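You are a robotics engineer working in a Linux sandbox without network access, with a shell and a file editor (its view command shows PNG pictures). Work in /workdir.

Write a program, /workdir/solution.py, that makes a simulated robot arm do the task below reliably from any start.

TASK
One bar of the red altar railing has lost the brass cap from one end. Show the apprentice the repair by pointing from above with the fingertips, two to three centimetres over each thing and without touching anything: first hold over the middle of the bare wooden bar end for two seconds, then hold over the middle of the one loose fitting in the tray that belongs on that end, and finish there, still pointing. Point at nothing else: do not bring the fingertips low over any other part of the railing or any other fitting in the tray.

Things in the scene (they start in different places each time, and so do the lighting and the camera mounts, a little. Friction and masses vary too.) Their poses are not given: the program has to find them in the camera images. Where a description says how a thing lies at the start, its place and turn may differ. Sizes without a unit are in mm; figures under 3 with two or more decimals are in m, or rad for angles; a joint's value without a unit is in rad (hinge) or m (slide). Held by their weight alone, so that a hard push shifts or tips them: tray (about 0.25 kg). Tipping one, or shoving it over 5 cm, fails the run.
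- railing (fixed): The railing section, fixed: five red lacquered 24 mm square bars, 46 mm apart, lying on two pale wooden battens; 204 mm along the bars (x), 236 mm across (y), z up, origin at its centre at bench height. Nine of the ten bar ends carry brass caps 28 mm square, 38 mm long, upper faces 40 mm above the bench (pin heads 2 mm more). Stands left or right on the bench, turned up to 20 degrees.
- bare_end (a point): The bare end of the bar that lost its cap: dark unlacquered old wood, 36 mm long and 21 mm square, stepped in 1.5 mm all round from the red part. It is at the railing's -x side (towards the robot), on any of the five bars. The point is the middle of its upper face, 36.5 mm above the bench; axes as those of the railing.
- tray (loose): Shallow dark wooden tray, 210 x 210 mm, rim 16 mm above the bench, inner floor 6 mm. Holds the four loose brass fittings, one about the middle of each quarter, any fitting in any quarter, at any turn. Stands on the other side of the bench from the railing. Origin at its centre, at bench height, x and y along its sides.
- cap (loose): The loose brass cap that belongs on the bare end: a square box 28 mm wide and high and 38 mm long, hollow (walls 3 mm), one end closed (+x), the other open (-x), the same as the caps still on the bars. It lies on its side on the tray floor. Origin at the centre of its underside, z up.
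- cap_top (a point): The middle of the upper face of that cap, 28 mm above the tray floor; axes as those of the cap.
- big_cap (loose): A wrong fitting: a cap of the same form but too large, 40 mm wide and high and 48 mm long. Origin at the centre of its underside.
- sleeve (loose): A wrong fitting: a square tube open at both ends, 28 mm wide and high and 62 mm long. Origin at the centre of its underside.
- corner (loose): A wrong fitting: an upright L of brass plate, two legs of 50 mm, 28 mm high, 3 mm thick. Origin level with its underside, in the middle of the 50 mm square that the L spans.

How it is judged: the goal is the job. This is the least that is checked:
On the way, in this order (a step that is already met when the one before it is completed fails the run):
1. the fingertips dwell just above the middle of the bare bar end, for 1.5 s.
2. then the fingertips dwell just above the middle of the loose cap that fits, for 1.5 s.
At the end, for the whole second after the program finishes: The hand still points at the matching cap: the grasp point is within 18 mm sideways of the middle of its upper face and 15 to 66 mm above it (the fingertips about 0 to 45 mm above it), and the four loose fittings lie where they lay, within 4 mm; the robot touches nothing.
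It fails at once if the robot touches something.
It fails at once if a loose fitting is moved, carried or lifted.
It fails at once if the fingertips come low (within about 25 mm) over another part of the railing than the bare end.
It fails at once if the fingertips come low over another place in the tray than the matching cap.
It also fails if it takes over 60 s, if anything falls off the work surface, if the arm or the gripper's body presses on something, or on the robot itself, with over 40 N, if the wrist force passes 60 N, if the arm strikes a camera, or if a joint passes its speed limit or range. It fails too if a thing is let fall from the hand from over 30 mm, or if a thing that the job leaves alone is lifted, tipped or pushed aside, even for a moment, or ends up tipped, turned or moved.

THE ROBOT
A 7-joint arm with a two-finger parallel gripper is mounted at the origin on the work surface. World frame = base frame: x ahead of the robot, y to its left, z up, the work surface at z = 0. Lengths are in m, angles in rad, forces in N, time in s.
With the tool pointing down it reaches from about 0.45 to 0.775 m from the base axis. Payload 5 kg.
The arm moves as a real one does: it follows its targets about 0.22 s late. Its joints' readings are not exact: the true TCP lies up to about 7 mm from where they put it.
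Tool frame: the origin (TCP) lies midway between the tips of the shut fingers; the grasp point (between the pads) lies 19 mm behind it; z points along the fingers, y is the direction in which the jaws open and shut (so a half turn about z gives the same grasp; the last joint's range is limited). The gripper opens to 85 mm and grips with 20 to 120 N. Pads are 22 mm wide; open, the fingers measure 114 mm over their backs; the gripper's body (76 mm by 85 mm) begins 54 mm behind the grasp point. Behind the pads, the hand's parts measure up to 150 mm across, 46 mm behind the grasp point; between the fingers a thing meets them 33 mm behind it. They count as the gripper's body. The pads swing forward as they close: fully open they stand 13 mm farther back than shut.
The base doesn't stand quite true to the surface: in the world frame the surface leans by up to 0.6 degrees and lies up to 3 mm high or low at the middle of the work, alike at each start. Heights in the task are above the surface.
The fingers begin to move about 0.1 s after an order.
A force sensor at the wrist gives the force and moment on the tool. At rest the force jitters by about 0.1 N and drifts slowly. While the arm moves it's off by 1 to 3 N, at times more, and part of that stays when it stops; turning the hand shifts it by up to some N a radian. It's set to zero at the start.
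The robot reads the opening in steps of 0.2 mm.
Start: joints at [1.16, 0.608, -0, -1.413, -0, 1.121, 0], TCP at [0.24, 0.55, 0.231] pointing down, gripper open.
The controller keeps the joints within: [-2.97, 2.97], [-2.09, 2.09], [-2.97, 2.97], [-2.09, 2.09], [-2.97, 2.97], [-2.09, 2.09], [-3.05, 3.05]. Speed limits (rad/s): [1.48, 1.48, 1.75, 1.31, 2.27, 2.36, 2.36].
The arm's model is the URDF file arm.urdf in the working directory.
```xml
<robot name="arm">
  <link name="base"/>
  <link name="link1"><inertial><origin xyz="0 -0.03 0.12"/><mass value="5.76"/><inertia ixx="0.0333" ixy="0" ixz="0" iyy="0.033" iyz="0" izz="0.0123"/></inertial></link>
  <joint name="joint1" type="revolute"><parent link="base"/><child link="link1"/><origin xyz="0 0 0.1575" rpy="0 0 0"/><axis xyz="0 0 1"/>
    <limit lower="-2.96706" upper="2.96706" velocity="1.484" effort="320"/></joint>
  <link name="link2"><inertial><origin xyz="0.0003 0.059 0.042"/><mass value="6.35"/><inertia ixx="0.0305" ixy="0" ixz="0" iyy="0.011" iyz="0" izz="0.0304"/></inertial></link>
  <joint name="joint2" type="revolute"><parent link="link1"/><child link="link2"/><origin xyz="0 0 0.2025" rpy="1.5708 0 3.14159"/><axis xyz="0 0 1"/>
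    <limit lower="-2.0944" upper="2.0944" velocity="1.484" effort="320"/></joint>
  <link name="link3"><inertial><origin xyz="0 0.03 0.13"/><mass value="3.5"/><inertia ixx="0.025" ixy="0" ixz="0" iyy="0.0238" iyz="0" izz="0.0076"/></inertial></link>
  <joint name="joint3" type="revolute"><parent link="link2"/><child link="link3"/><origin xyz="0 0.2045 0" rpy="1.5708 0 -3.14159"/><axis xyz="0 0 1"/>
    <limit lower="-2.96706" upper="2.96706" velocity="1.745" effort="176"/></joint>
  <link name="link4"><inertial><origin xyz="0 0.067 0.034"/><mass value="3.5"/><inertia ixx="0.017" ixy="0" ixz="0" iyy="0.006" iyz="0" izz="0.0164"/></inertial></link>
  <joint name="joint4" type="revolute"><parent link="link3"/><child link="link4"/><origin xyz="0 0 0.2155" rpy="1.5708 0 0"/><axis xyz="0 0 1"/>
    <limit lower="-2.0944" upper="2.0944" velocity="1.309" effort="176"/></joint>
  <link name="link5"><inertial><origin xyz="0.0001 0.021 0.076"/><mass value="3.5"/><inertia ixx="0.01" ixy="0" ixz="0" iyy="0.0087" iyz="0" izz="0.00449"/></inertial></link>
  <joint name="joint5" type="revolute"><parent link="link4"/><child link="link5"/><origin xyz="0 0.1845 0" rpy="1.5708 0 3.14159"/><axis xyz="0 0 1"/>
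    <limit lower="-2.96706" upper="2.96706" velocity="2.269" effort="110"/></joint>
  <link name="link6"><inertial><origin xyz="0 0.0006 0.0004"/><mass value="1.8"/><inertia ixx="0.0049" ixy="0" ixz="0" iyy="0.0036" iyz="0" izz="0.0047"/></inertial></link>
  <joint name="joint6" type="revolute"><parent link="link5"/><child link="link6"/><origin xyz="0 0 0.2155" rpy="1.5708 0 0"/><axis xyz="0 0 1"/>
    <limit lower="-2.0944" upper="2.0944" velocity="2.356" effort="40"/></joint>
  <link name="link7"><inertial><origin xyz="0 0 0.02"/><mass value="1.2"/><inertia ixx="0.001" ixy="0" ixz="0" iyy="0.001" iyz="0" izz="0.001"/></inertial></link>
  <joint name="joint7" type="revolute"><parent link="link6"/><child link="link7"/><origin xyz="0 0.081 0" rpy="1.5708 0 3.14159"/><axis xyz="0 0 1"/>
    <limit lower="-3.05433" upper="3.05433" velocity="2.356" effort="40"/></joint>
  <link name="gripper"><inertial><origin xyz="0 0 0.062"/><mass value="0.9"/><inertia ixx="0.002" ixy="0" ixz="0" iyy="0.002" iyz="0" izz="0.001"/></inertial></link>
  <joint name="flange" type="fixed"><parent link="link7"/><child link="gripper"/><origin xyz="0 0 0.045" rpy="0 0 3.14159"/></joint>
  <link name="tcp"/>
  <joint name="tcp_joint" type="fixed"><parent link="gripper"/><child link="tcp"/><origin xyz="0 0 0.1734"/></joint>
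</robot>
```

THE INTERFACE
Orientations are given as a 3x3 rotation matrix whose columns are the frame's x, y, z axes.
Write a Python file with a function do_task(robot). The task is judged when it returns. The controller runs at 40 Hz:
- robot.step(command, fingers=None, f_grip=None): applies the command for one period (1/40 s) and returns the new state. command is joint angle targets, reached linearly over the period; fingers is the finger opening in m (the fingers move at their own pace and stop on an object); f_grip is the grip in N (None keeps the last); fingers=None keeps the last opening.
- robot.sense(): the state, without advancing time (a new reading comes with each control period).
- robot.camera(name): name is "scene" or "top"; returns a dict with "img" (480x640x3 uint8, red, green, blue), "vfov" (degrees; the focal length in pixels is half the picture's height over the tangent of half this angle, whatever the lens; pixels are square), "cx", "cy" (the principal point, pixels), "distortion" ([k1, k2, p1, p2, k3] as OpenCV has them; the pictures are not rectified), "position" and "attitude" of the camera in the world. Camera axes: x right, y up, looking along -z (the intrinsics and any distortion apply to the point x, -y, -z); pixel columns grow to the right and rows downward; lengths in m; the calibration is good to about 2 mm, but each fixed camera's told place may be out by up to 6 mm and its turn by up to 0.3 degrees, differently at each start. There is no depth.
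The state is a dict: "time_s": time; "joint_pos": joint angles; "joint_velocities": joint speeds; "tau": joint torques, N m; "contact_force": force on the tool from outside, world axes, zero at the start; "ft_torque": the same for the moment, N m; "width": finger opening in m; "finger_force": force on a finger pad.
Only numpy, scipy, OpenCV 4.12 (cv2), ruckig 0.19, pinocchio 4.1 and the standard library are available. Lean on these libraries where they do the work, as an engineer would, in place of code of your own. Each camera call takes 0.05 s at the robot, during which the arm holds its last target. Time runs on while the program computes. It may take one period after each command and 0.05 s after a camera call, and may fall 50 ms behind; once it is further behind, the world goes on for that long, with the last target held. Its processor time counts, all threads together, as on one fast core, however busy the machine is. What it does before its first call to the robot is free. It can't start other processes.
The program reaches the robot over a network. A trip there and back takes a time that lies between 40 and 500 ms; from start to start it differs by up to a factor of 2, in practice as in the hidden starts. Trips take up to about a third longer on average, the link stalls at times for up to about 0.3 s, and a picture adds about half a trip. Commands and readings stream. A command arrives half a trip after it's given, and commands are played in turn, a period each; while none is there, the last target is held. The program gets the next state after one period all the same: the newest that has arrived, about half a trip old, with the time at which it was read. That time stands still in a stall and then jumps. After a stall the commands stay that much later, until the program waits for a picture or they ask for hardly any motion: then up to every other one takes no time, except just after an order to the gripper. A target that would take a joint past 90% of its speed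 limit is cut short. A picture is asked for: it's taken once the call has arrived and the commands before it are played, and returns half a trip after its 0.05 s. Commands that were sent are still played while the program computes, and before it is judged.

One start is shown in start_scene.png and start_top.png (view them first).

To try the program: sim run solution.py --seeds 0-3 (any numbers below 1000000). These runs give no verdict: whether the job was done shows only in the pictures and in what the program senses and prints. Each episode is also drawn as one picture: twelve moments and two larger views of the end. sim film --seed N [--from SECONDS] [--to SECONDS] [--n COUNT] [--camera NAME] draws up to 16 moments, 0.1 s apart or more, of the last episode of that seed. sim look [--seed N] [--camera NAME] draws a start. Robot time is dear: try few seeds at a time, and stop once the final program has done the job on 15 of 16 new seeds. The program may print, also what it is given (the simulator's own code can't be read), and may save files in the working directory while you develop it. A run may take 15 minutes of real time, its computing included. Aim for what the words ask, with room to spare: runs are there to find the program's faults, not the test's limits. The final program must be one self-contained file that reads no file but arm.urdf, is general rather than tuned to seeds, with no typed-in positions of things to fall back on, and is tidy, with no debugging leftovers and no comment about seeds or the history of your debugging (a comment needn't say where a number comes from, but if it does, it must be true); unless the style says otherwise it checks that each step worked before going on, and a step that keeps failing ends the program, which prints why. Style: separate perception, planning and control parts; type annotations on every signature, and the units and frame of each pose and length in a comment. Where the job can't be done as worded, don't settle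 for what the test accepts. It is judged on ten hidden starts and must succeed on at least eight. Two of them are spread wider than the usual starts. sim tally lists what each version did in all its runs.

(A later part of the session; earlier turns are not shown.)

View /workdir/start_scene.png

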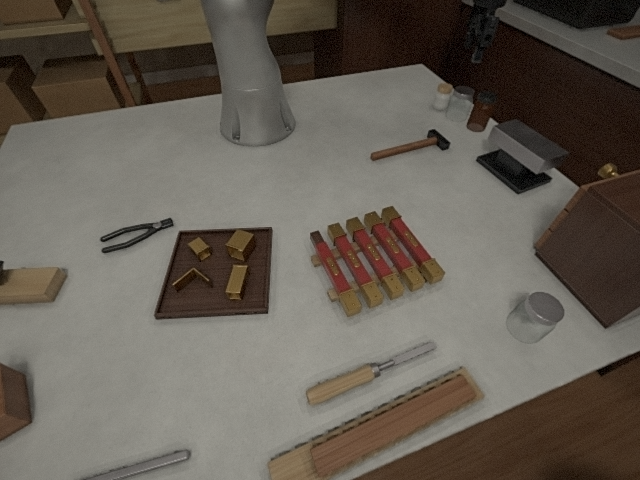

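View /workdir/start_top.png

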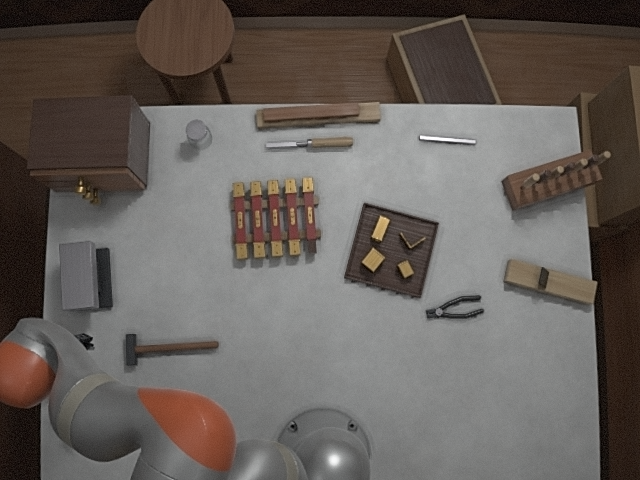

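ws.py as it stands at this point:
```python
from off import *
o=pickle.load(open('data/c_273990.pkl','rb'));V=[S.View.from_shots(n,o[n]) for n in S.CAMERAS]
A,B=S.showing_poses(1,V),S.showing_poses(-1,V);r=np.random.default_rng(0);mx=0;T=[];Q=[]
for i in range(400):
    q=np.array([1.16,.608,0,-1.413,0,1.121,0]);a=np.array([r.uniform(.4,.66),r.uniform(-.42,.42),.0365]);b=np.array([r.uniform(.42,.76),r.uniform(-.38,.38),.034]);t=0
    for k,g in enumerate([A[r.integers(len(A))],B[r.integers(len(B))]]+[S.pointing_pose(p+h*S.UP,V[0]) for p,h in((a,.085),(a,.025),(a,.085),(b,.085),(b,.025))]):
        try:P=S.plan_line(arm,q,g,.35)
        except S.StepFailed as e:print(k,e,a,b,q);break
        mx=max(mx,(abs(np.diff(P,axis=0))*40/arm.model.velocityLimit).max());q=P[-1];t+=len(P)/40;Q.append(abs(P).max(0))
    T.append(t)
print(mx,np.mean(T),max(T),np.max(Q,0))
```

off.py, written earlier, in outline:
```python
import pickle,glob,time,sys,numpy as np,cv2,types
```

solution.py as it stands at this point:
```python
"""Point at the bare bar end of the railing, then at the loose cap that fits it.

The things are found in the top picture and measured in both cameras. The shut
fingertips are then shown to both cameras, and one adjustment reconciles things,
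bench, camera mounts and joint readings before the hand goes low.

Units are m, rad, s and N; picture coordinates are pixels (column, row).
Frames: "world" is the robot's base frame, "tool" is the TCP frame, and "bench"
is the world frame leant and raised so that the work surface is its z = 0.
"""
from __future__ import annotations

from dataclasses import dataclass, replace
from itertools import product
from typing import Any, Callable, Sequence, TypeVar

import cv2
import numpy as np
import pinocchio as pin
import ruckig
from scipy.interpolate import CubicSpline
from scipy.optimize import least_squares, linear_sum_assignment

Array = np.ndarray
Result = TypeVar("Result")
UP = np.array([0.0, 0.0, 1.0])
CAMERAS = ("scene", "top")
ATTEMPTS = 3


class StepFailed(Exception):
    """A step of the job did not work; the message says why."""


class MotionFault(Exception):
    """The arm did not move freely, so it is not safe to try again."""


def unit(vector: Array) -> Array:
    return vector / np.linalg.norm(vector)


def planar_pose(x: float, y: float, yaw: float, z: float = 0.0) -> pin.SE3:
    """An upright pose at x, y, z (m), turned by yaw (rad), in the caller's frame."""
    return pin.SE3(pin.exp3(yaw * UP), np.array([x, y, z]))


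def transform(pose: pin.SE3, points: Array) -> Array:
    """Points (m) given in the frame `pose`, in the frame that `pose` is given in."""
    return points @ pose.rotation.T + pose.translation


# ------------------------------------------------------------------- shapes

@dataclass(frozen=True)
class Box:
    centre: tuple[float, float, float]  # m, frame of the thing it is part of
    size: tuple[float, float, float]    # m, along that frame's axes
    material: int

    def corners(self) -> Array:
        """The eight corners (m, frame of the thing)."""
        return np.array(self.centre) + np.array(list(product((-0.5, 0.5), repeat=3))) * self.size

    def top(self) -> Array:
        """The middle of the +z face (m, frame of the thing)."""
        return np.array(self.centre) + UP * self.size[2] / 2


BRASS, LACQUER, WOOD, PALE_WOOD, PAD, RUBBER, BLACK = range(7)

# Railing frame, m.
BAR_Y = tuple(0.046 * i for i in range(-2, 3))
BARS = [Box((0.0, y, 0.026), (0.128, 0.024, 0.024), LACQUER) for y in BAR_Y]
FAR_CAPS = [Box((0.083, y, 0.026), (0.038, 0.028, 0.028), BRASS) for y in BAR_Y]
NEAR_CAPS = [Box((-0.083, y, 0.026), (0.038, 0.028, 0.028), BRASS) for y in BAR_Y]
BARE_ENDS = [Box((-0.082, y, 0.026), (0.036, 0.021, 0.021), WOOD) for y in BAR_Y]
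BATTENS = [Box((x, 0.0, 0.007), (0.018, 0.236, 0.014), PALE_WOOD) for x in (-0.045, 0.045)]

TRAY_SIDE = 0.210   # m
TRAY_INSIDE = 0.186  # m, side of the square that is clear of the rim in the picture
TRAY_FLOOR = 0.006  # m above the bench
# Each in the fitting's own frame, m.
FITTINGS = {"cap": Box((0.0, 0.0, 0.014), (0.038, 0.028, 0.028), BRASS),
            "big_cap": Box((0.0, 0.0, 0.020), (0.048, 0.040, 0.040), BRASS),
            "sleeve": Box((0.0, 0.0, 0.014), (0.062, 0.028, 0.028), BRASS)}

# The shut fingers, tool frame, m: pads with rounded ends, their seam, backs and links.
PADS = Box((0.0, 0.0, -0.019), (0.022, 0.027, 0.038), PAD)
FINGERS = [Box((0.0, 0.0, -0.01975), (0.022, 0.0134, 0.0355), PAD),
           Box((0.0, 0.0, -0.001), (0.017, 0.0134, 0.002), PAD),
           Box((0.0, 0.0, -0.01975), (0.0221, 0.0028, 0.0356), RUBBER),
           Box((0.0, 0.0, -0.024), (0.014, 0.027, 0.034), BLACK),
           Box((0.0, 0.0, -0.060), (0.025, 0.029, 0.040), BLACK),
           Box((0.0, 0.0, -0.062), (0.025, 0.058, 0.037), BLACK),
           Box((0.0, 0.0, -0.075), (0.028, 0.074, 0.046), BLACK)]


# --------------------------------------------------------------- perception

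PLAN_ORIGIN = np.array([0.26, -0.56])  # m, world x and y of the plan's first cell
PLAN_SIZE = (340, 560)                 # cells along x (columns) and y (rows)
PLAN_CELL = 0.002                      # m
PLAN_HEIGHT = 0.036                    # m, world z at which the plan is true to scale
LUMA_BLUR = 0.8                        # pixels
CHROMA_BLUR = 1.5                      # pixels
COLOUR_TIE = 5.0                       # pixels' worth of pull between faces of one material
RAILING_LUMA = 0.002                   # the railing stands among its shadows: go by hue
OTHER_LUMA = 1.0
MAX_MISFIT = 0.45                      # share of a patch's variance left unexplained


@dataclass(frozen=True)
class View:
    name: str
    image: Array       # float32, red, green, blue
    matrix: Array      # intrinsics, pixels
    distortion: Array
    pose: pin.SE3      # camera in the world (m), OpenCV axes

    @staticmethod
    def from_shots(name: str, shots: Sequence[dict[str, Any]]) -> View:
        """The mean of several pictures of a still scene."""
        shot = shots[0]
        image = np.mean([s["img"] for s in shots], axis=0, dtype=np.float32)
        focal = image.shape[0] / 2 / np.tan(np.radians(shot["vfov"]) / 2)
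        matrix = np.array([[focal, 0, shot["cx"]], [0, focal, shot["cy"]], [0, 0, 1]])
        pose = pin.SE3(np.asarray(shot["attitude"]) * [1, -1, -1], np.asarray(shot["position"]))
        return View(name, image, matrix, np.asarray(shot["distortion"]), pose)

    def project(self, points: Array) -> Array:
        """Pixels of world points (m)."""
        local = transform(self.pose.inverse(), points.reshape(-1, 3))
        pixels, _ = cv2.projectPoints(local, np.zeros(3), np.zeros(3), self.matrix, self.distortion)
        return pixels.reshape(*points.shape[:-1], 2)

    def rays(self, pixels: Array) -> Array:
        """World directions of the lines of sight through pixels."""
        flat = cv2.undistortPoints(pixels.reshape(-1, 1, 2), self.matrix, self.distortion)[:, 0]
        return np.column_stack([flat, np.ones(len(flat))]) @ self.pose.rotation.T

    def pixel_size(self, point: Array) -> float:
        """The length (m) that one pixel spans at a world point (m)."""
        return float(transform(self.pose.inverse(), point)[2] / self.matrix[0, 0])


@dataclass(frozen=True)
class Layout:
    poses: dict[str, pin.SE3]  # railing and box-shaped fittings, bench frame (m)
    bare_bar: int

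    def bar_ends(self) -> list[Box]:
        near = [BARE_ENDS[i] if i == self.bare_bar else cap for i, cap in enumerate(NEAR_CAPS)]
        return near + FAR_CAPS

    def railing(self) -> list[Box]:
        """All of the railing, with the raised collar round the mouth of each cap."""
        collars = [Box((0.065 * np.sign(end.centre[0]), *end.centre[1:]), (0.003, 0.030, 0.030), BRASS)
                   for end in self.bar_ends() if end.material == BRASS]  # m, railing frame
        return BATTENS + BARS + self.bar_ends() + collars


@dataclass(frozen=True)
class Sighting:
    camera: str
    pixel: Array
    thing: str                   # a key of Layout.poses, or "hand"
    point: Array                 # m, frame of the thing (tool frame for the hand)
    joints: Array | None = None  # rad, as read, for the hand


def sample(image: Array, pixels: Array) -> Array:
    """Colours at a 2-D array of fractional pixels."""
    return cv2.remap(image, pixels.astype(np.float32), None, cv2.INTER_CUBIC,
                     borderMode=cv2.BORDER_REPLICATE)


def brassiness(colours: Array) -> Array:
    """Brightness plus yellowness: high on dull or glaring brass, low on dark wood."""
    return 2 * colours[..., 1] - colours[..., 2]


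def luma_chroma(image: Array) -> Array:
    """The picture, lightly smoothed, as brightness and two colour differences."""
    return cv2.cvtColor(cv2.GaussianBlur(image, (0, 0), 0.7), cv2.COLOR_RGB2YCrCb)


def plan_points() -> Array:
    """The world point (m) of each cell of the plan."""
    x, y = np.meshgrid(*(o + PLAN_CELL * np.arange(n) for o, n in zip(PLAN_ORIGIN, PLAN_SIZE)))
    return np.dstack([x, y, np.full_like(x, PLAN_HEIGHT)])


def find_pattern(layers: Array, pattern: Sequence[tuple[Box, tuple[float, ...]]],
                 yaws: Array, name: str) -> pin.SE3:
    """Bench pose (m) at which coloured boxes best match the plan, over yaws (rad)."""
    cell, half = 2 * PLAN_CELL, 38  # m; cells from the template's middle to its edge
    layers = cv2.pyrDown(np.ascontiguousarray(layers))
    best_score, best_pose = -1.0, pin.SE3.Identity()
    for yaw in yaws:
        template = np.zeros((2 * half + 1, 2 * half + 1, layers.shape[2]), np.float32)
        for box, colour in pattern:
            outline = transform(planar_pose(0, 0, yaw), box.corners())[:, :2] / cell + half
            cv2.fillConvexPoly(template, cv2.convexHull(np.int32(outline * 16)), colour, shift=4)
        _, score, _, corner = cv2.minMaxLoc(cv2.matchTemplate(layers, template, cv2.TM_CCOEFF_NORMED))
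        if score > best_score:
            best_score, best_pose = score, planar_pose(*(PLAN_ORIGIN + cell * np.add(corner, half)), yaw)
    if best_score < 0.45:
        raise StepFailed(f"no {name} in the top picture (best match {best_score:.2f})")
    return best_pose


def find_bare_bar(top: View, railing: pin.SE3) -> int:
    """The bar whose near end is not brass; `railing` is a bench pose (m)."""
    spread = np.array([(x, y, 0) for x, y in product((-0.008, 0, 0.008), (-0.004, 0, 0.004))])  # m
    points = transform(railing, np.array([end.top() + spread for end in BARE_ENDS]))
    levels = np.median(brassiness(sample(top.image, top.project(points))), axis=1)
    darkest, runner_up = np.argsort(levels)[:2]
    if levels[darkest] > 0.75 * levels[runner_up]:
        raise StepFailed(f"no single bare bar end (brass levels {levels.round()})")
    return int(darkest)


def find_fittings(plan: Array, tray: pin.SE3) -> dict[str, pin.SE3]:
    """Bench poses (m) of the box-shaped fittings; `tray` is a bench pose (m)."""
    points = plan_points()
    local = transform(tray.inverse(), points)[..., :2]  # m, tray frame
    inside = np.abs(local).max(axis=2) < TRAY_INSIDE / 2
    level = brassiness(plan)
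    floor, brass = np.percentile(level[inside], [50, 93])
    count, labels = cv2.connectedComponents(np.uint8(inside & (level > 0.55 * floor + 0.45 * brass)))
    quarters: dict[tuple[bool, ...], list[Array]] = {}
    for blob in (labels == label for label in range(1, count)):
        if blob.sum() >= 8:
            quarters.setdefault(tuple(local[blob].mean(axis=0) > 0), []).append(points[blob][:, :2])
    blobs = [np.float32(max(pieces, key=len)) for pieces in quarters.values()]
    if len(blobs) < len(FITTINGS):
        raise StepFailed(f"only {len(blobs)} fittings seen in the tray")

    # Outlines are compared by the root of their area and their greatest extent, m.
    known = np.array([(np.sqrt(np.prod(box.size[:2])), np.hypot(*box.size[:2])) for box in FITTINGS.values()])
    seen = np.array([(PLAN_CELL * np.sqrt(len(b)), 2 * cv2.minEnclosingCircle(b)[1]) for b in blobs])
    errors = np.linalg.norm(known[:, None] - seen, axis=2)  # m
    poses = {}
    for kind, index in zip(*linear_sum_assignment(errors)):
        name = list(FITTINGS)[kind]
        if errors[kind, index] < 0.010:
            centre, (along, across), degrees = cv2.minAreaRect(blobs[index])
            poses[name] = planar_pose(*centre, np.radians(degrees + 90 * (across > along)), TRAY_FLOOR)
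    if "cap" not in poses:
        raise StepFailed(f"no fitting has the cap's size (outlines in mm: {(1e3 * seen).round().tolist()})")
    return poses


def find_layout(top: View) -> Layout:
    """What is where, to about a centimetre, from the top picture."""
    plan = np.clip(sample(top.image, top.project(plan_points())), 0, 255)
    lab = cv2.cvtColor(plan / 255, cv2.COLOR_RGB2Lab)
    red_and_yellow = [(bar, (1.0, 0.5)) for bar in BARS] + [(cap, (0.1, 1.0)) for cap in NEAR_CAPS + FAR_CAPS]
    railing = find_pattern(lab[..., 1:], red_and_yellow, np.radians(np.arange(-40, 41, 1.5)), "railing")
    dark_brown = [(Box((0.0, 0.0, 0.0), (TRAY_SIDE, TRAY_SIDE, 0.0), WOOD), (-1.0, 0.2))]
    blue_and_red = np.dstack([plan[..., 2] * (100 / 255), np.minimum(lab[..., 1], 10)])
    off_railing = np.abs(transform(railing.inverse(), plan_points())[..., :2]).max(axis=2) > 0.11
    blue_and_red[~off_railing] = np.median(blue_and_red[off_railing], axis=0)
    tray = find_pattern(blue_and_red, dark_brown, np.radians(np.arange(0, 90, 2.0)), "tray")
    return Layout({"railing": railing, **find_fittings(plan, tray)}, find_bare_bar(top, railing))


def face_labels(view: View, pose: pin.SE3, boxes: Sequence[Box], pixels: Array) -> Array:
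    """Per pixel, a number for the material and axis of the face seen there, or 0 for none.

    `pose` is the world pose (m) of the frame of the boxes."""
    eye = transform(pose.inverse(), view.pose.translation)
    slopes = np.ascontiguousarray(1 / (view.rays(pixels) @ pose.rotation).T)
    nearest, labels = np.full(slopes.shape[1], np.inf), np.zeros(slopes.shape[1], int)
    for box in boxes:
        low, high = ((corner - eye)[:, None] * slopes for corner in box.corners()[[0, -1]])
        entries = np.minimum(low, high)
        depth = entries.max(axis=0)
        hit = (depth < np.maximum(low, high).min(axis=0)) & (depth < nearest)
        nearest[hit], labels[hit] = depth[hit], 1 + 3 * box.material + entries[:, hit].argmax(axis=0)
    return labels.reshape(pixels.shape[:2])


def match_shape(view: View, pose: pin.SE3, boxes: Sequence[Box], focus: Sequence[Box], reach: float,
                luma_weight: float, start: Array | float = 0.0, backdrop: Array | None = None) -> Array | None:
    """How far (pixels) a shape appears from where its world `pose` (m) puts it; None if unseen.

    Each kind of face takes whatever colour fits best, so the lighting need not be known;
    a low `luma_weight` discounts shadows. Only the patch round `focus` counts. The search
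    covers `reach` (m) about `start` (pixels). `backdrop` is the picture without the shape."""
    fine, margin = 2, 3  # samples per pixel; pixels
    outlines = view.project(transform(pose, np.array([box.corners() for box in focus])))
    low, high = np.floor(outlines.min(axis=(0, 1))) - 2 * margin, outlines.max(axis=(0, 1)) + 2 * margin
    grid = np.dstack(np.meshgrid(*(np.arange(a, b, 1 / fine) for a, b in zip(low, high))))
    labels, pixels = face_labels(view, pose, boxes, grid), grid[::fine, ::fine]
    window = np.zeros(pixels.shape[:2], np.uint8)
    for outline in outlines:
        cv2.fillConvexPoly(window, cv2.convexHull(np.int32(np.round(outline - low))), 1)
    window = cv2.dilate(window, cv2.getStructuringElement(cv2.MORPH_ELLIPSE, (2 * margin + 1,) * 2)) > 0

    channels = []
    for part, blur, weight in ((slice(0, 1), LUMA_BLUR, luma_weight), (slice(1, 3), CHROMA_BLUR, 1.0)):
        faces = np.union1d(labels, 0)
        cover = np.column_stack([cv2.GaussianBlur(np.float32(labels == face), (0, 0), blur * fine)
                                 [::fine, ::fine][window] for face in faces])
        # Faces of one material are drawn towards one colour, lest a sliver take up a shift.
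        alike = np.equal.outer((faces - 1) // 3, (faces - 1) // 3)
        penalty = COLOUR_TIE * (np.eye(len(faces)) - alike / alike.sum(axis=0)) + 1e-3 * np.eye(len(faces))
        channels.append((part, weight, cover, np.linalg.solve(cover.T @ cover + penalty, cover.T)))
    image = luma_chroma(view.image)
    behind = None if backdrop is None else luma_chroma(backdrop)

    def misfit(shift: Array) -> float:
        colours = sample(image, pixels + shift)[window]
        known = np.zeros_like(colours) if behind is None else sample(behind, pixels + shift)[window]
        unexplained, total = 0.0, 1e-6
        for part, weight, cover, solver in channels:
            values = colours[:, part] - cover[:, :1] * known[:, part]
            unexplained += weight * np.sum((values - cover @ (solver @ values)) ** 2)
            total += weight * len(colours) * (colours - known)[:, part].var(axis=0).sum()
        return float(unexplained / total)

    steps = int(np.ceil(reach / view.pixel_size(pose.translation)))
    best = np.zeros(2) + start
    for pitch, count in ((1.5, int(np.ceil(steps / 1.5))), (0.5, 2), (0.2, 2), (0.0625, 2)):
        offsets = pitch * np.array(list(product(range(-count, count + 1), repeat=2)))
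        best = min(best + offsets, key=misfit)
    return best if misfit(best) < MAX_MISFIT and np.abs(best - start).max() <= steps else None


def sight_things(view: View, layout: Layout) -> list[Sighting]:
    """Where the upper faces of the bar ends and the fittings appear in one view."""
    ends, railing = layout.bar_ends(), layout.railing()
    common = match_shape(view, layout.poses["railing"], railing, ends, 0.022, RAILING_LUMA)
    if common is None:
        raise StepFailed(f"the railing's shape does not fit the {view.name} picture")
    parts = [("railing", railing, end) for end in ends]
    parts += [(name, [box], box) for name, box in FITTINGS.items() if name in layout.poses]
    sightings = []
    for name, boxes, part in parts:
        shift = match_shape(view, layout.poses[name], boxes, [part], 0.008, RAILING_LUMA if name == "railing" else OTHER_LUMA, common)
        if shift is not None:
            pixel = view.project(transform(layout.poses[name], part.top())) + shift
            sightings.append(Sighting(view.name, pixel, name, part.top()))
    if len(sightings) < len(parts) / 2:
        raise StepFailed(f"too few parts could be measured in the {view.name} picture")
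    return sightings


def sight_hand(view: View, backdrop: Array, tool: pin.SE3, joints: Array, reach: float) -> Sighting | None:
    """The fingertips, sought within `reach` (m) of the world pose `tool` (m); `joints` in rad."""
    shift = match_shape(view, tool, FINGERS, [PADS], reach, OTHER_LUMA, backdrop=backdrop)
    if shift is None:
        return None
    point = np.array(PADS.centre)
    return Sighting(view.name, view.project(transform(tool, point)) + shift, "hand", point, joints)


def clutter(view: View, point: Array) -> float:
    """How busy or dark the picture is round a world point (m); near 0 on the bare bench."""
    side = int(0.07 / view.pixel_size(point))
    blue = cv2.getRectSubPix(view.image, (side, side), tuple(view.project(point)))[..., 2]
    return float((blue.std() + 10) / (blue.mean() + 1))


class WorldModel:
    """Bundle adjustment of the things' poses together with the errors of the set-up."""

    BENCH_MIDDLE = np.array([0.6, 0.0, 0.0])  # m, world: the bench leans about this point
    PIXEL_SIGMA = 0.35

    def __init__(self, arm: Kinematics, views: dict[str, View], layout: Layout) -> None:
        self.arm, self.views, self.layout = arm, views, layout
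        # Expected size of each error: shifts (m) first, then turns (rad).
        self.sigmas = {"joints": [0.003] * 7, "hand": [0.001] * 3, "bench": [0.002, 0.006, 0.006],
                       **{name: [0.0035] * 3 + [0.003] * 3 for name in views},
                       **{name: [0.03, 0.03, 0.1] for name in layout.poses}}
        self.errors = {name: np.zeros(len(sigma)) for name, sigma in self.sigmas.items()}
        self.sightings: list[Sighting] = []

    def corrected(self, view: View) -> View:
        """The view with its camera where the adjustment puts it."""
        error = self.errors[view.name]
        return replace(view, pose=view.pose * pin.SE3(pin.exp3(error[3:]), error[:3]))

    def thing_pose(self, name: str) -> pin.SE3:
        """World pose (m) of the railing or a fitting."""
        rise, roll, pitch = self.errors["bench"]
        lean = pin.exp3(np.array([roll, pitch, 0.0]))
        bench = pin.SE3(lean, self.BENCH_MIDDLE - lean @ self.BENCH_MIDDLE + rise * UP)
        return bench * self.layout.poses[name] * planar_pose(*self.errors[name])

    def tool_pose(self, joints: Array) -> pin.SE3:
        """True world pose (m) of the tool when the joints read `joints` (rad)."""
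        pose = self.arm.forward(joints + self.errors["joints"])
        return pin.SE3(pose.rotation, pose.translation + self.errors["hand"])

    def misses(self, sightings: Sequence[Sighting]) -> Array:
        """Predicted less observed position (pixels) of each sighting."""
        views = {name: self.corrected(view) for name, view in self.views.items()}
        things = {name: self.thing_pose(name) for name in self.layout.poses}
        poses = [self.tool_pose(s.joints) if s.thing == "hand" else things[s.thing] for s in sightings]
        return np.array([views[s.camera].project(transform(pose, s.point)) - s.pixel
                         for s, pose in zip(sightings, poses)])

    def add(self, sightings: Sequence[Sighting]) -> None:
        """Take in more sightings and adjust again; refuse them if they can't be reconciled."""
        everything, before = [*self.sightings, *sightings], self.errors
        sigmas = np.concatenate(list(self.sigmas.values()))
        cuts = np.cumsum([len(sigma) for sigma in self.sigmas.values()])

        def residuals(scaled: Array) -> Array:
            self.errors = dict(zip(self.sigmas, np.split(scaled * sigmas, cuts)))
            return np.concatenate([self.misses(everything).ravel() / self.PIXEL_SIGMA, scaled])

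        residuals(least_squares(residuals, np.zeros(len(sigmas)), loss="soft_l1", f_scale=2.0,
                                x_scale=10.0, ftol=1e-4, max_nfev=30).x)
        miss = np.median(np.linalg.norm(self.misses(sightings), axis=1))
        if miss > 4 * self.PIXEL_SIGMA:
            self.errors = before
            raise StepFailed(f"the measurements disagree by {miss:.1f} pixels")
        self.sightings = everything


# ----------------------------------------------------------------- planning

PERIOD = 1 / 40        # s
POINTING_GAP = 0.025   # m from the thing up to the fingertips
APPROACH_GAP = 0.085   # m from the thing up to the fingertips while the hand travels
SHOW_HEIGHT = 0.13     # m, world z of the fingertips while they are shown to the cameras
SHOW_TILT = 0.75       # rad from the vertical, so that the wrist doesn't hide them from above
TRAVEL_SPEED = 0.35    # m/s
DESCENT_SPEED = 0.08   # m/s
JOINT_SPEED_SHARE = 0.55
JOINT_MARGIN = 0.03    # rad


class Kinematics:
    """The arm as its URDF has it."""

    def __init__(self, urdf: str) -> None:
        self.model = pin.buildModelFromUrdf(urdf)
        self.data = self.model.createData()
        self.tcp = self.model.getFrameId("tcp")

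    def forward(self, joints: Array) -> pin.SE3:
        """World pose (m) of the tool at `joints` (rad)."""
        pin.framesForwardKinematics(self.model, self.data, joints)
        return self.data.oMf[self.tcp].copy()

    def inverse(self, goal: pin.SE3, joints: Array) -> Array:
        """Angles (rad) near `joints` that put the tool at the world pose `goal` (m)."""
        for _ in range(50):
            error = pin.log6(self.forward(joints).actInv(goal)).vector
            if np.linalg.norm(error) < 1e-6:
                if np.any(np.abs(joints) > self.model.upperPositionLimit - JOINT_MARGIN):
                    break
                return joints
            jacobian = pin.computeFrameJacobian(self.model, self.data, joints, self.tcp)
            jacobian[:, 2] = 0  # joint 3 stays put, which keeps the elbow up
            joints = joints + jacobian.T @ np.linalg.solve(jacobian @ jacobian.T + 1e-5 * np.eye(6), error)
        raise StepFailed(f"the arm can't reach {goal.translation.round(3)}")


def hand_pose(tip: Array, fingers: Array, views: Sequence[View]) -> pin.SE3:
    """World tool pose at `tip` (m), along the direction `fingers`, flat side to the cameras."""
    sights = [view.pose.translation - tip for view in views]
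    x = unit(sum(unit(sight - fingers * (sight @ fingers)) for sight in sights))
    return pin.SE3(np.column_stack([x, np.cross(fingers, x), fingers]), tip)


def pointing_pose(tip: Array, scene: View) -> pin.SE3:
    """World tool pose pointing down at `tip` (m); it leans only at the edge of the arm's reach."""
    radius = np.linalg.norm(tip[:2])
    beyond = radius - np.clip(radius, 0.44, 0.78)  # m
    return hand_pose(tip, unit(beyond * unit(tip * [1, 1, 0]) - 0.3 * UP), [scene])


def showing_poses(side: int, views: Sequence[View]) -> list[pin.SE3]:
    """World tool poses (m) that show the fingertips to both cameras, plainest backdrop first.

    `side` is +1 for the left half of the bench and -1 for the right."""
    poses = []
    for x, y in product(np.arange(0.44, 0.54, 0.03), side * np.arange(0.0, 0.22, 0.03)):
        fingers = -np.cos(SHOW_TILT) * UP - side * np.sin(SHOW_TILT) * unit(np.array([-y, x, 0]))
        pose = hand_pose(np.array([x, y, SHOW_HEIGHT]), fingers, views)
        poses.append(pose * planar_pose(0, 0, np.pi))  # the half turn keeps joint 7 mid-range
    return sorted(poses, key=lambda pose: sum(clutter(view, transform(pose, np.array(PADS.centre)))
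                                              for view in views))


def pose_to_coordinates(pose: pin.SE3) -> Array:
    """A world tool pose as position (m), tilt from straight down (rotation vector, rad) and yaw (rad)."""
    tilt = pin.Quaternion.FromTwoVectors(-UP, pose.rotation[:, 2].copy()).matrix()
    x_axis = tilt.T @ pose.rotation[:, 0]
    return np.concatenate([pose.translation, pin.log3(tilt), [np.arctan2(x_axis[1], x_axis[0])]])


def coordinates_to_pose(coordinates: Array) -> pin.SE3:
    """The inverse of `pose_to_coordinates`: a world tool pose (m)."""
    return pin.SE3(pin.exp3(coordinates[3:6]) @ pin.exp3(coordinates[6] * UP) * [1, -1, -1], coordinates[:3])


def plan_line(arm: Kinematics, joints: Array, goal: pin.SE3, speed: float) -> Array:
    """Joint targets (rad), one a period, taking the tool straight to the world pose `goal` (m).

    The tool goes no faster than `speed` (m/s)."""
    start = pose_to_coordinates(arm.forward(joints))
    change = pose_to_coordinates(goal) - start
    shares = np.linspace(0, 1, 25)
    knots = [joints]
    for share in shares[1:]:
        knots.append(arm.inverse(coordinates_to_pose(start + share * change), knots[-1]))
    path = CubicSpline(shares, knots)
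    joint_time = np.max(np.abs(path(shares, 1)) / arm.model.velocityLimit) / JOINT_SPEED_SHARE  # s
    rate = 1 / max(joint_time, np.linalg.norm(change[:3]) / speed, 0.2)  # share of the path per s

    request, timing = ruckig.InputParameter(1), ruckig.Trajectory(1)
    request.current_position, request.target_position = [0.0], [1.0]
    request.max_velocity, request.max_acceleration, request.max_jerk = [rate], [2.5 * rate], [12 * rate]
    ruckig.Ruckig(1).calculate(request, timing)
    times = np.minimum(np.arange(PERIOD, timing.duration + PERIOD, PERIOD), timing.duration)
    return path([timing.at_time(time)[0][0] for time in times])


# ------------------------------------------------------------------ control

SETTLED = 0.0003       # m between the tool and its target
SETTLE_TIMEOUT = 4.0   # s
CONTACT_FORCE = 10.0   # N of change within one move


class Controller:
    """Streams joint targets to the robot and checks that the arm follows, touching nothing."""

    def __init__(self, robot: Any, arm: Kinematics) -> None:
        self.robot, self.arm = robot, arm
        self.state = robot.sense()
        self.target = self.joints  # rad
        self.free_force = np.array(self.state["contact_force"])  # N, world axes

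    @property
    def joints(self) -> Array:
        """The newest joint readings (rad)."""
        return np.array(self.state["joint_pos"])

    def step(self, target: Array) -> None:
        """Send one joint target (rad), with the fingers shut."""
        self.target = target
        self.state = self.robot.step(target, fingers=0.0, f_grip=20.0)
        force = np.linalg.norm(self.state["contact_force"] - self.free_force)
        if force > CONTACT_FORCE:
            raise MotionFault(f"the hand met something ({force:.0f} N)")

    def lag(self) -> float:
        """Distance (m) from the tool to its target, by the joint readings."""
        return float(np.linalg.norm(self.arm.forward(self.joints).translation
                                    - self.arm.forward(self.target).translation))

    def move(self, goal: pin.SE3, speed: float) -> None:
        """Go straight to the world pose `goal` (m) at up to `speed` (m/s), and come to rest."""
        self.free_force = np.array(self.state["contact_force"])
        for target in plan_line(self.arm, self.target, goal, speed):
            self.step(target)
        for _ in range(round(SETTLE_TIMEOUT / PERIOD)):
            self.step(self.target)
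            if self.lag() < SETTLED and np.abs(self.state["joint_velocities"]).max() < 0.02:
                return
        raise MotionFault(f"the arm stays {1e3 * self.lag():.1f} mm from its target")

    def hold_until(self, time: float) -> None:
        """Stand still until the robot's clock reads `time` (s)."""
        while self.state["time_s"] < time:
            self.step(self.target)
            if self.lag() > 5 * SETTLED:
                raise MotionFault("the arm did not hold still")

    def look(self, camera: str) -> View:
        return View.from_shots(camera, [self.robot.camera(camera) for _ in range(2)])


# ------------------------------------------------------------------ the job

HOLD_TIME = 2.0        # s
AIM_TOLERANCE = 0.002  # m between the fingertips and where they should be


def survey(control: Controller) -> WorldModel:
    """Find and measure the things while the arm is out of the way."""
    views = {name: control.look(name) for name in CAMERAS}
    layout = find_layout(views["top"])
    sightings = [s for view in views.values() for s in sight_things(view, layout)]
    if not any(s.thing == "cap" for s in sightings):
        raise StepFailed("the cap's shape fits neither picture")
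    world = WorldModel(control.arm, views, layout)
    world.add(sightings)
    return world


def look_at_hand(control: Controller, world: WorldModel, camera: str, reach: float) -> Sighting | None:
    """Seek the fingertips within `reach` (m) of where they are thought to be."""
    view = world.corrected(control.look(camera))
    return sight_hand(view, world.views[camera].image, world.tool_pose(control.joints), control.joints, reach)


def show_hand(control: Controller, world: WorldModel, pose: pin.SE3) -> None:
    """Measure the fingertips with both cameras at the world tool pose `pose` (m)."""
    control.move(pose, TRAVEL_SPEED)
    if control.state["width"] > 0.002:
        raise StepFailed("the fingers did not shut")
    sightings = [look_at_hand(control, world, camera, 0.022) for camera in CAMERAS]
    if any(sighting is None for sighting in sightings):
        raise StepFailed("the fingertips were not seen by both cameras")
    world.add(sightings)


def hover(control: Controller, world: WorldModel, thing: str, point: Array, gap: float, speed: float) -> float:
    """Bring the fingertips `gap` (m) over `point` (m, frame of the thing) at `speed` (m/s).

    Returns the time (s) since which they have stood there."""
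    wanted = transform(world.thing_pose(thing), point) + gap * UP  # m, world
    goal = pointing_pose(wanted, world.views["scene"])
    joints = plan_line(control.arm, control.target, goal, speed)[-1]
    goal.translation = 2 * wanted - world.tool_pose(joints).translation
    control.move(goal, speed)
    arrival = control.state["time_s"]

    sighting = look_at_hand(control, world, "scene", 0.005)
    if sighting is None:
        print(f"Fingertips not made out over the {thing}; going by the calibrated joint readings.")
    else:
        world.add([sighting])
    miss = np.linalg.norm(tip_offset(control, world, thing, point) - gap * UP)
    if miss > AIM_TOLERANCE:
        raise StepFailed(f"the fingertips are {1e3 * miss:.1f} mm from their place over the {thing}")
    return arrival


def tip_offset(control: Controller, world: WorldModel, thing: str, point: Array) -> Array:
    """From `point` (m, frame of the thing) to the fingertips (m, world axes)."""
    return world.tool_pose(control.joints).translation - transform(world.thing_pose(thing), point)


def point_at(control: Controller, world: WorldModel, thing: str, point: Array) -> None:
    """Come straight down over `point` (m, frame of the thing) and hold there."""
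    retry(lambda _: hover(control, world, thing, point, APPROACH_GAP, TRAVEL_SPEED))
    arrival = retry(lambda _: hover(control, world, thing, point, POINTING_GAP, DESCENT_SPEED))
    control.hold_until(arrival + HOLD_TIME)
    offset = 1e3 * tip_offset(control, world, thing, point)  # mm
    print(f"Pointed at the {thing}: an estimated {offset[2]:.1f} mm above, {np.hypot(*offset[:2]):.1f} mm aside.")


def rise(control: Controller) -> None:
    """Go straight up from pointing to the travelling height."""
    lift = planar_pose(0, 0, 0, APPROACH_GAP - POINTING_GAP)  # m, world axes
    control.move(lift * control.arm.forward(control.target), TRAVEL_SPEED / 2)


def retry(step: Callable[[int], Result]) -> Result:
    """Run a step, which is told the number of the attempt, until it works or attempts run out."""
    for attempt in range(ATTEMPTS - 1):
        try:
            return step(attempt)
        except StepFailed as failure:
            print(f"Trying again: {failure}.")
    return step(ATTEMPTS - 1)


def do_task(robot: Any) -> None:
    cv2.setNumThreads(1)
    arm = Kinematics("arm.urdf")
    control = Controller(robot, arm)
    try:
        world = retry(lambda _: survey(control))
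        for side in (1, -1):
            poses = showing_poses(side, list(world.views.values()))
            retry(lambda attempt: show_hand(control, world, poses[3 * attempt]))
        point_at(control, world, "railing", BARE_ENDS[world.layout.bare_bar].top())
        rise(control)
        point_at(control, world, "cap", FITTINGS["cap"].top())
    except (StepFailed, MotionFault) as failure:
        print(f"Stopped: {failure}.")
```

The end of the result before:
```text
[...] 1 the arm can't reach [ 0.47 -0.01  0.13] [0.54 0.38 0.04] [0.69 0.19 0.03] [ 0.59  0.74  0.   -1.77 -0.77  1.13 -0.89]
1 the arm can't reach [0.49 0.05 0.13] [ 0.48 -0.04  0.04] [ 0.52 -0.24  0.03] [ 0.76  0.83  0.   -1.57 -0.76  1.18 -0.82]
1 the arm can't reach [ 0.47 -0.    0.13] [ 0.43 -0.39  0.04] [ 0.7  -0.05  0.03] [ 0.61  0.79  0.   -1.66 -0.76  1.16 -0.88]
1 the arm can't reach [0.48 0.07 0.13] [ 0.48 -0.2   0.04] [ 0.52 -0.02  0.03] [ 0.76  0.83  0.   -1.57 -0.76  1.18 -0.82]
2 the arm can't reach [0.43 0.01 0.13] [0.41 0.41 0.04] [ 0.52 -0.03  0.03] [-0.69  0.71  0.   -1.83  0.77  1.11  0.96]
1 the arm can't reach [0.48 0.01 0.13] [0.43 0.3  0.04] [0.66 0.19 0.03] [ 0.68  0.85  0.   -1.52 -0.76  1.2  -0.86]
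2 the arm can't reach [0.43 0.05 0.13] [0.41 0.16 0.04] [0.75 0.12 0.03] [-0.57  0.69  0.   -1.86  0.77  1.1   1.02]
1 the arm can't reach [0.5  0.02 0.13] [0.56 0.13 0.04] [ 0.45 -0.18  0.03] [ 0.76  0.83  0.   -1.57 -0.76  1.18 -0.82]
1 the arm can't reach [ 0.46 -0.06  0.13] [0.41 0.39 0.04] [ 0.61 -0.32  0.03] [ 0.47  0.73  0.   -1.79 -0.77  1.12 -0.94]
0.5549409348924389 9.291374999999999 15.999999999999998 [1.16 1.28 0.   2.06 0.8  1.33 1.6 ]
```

```bash
cd /workdir; python3 - <<'E'
s=open('solution.py').read()
def R(a,b):
    global s
    assert a in s,a
    s=s.replace(a,b)
a=s.index("def pose_to_coordinates");b=s.index("    start = pose_to_coord")
s=s[:a]+'''def pose_to_coordinates(pose: pin.SE3) -> Array:
    """A world tool pose (m) in coordinates that swing with the arm about its base.

    They are radius (m), height (m), bearing (rad), tilt from straight down
    (rotation vector, rad) and turn about the fingers (rad)."""
    bearing = np.arctan2(pose.translation[1], pose.translation[0])
    swung = planar_pose(0, 0, -bearing) * pose
    tilt = pin.Quaternion.FromTwoVectors(-UP, swung.rotation[:, 2].copy()).matrix()
    x_axis = tilt.T @ swung.rotation[:, 0]
    return np.array([*swung.translation[::2], bearing, *pin.log3(tilt), np.arctan2(x_axis[1], x_axis[0])])


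def coordinates_to_pose(coordinates: Array) -> pin.SE3:
    """The inverse of `pose_to_coordinates`: a world tool pose (m)."""
    radius, height, bearing, *tilt, turn = coordinates
    attitude = pin.exp3(np.array(tilt)) @ pin.exp3(turn * UP) * [1, -1, -1]
    return planar_pose(0, 0, bearing) * pin.SE3(attitude, np.array([radius, 0.0, height]))


def plan_move(arm: Kinematics, joints: Array, goal: pin.SE3, speed: float) -> Array:
    """Joint targets (rad), one a period, that take the tool to the world pose `goal` (m).

    The path curves round the base, its height changes evenly, and its top speed is
    about `speed` (m/s)."""
'''+s[b:]
R("    rate = 1 / max(joint_time, np.linalg.norm(change[:3]) / speed","    distance = np.linalg.norm(goal.translation - arm.forward(joints).translation)  # m\n    rate = 1 / max(joint_time, distance / speed")
R("plan_line","plan_move");R("Go straight to the world pose `goal` (m) at up to","Go to the world pose `goal` (m) at about")
open('solution.py','w').write(s)
E
sed -i s/plan_line/plan_move/ ws.py; python3 ws.py | tail
```

```text
0.5501119206790634 11.144187499999997 14.074999999999998 [1.16 1.28 0.   2.01 0.77 1.33 1.6 ]
```

```bash
cd /workdir; rm data/r_*; sh mk.sh; sim run rec.py --seeds 0-3; cat > v4.py <<'E'
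from off import *
import pinocchio as pin,os
C=[]
for f in sorted(glob.glob('data/r_*'),key=os.path.getmtime)[-int(sys.argv[1]):]:
    R=pickle.load(open(f,'rb'));im,K,D,P,_=R['views']['scene'];c=[]
    for i,n,b in zip(R['pt'],('railing','cap'),(S.BARE_ENDS[R['bar']],S.FITTINGS['cap'])):
        v=S.View('scene',R['hand'][i][1].astype('f4'),K,D,pin.SE3(P));T=pin.SE3(R['things'][n]);p=S.transform(T,b.top());m=p+.02*S.UP
        w=tile(v,T,[b],m,40,480);px=lambda x:np.int32((v.project(x)-v.project(m))*6+240)
        cv2.line(w,px(p),px(p+.025*S.UP),(0,255,255));cv2.polylines(w,[cv2.convexHull(px(S.transform(pin.SE3(R['tools'][i]),S.FINGERS[0].corners())))],True,(255,0,255));c.append(w)
    C.append(np.vstack(c))
cv2.imwrite('T.png',np.vstack([np.hstack(C[i:i+4]) for i in range(0,len(C),4)])[...,::-1])
E
python3 v4.py 4
```

View /workdir/T.png

```text
seed 0: ran (10.54 s, 2.22 s of it while the program computed)
  peaks (forces smoothed over 0.04 s; joint_speed as a share of its limit): {'wrist_N': 1.72, 'joint_speed': 0.41}
  printed:
    Stopped: the hand met something (10 N).
     innov [[-0.7, -0.1], [0.0, 1.1]]
     bench [ 1.   0.3 -2.3] n 28 max 0.45 cap [0.16, 0.18] J [ 0.   1.   0.3 -0.9  0.4 -0.1  0. ]
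      data/r_273990.pkl
seed 1: ran (27.16 s, 3.73 s of it while the program computed)
  peaks (forces smoothed over 0.04 s; joint_speed as a share of its limit): {'wrist_N': 1.52, 'joint_speed': 0.53}
  printed:
    Pointed at the railing: an estimated 24.9 mm above, 0.2 mm aside.
     t 17.8 [ 0.517 -0.219  0.036] tcp err [-1.6  1.6 -3.2]
    Pointed at the cap: an estimated 25.0 mm above, 0.0 mm aside.
     t 25.8 [0.554 0.031 0.034] tcp err [-2.2  0.8 -3.3]
     innov [[0.4, -0.2], [-1.4, 2.1], [-0.4, -0.1], [-0.1, 1.6], [0.7, 0.8], [0.2, -0.1], [-0.1, 0.1], [0.0, 0.1]]
     bench [ 0.1  1.4 -6.7] n 34 max 0.53 cap [0.1, 0.11] J [ 1.8  4.1  0.5 -1.6 -3.4 -1.5 -0. ]
      data/r_256333.pkl
seed 2: ran (28.45 s, 4.1 s of it while the program computed)
  peaks (forces smoothed over 0.04 s; joint_speed as a share of its limit): {'wrist_N': 1.95, 'joint_speed': 0.55}
  printed:
    Pointed at the railing: an estimated 25.0 mm above, 0.1 mm aside.
     t 18.6 [0.543 0.275 0.037] tcp err [-0.6 -1.8 -2.6]
    Pointed at the cap: an estimated 24.7 mm above, 0.2 mm aside.
     t 27.0 [ 0.585 -0.083  0.034] tcp err [-1.7 -1.2 -2.7]
     innov [[0.8, -0.2], [-0.9, 1.3], [1.7, 0.9], [-0.2, 1.8], [0.3, 0.1], [0.0, 0.1], [-0.2, 0.3], [0.1, 0.6]]
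     bench [ 0.3  0.7 -4.1] n 34 max 0.75 cap [0.2, 0.25] J [ 0.6  3.  -2.3 -1.2 -2.3 -1.  -0. ]
      data/r_267723.pkl
seed 3: ran (29.54 s, 3.7 s of it while the program computed)
  peaks (forces smoothed over 0.04 s; joint_speed as a share of its limit): {'wrist_N': 1.62, 'joint_speed': 0.55}
  printed:
    Pointed at the railing: an estimated 24.9 mm above, 0.4 mm aside.
     t 19.6 [ 0.551 -0.38   0.038] tcp err [-0.9  1.6 -2.7]
    Fingertips not made out over the cap; going by the calibrated joint readings.
    Pointed at the cap: an estimated 25.0 mm above, 0.0 mm aside.
     t 28.1 [0.593 0.032 0.034] tcp err [-2.   0.6 -2.6]
     innov [[-0.8, -0.6], [0.1, 2.0], [0.2, 0.2], [0.1, 0.9], [0.3, 1.2], [0.1, 0.4], [0.0, 0.2], None]
     bench [ 0.2 -2.5 -4.2] n 33 max 0.49 cap [0.17, 0.21] J [ 1.6  3.1  0.3 -1.7 -1.5 -0.9  0. ]
      data/r_280746.pkl
seed 0 drawn, picture: /workdir/pics/film_16_0.png
seed 1 drawn, picture: /workdir/pics/film_16_1.png
seed 2 drawn, picture: /workdir/pics/film_16_2.png
seed 3 drawn, picture: /workdir/pics/film_16_3.png
4 run
Traceback (most recent call last):
  File "/workdir/v4.py", line 10, in <module>
    C.append(np.vstack(c))
             ~~~~~~~~~^^^
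ValueError: need at least one array to concatenate
```

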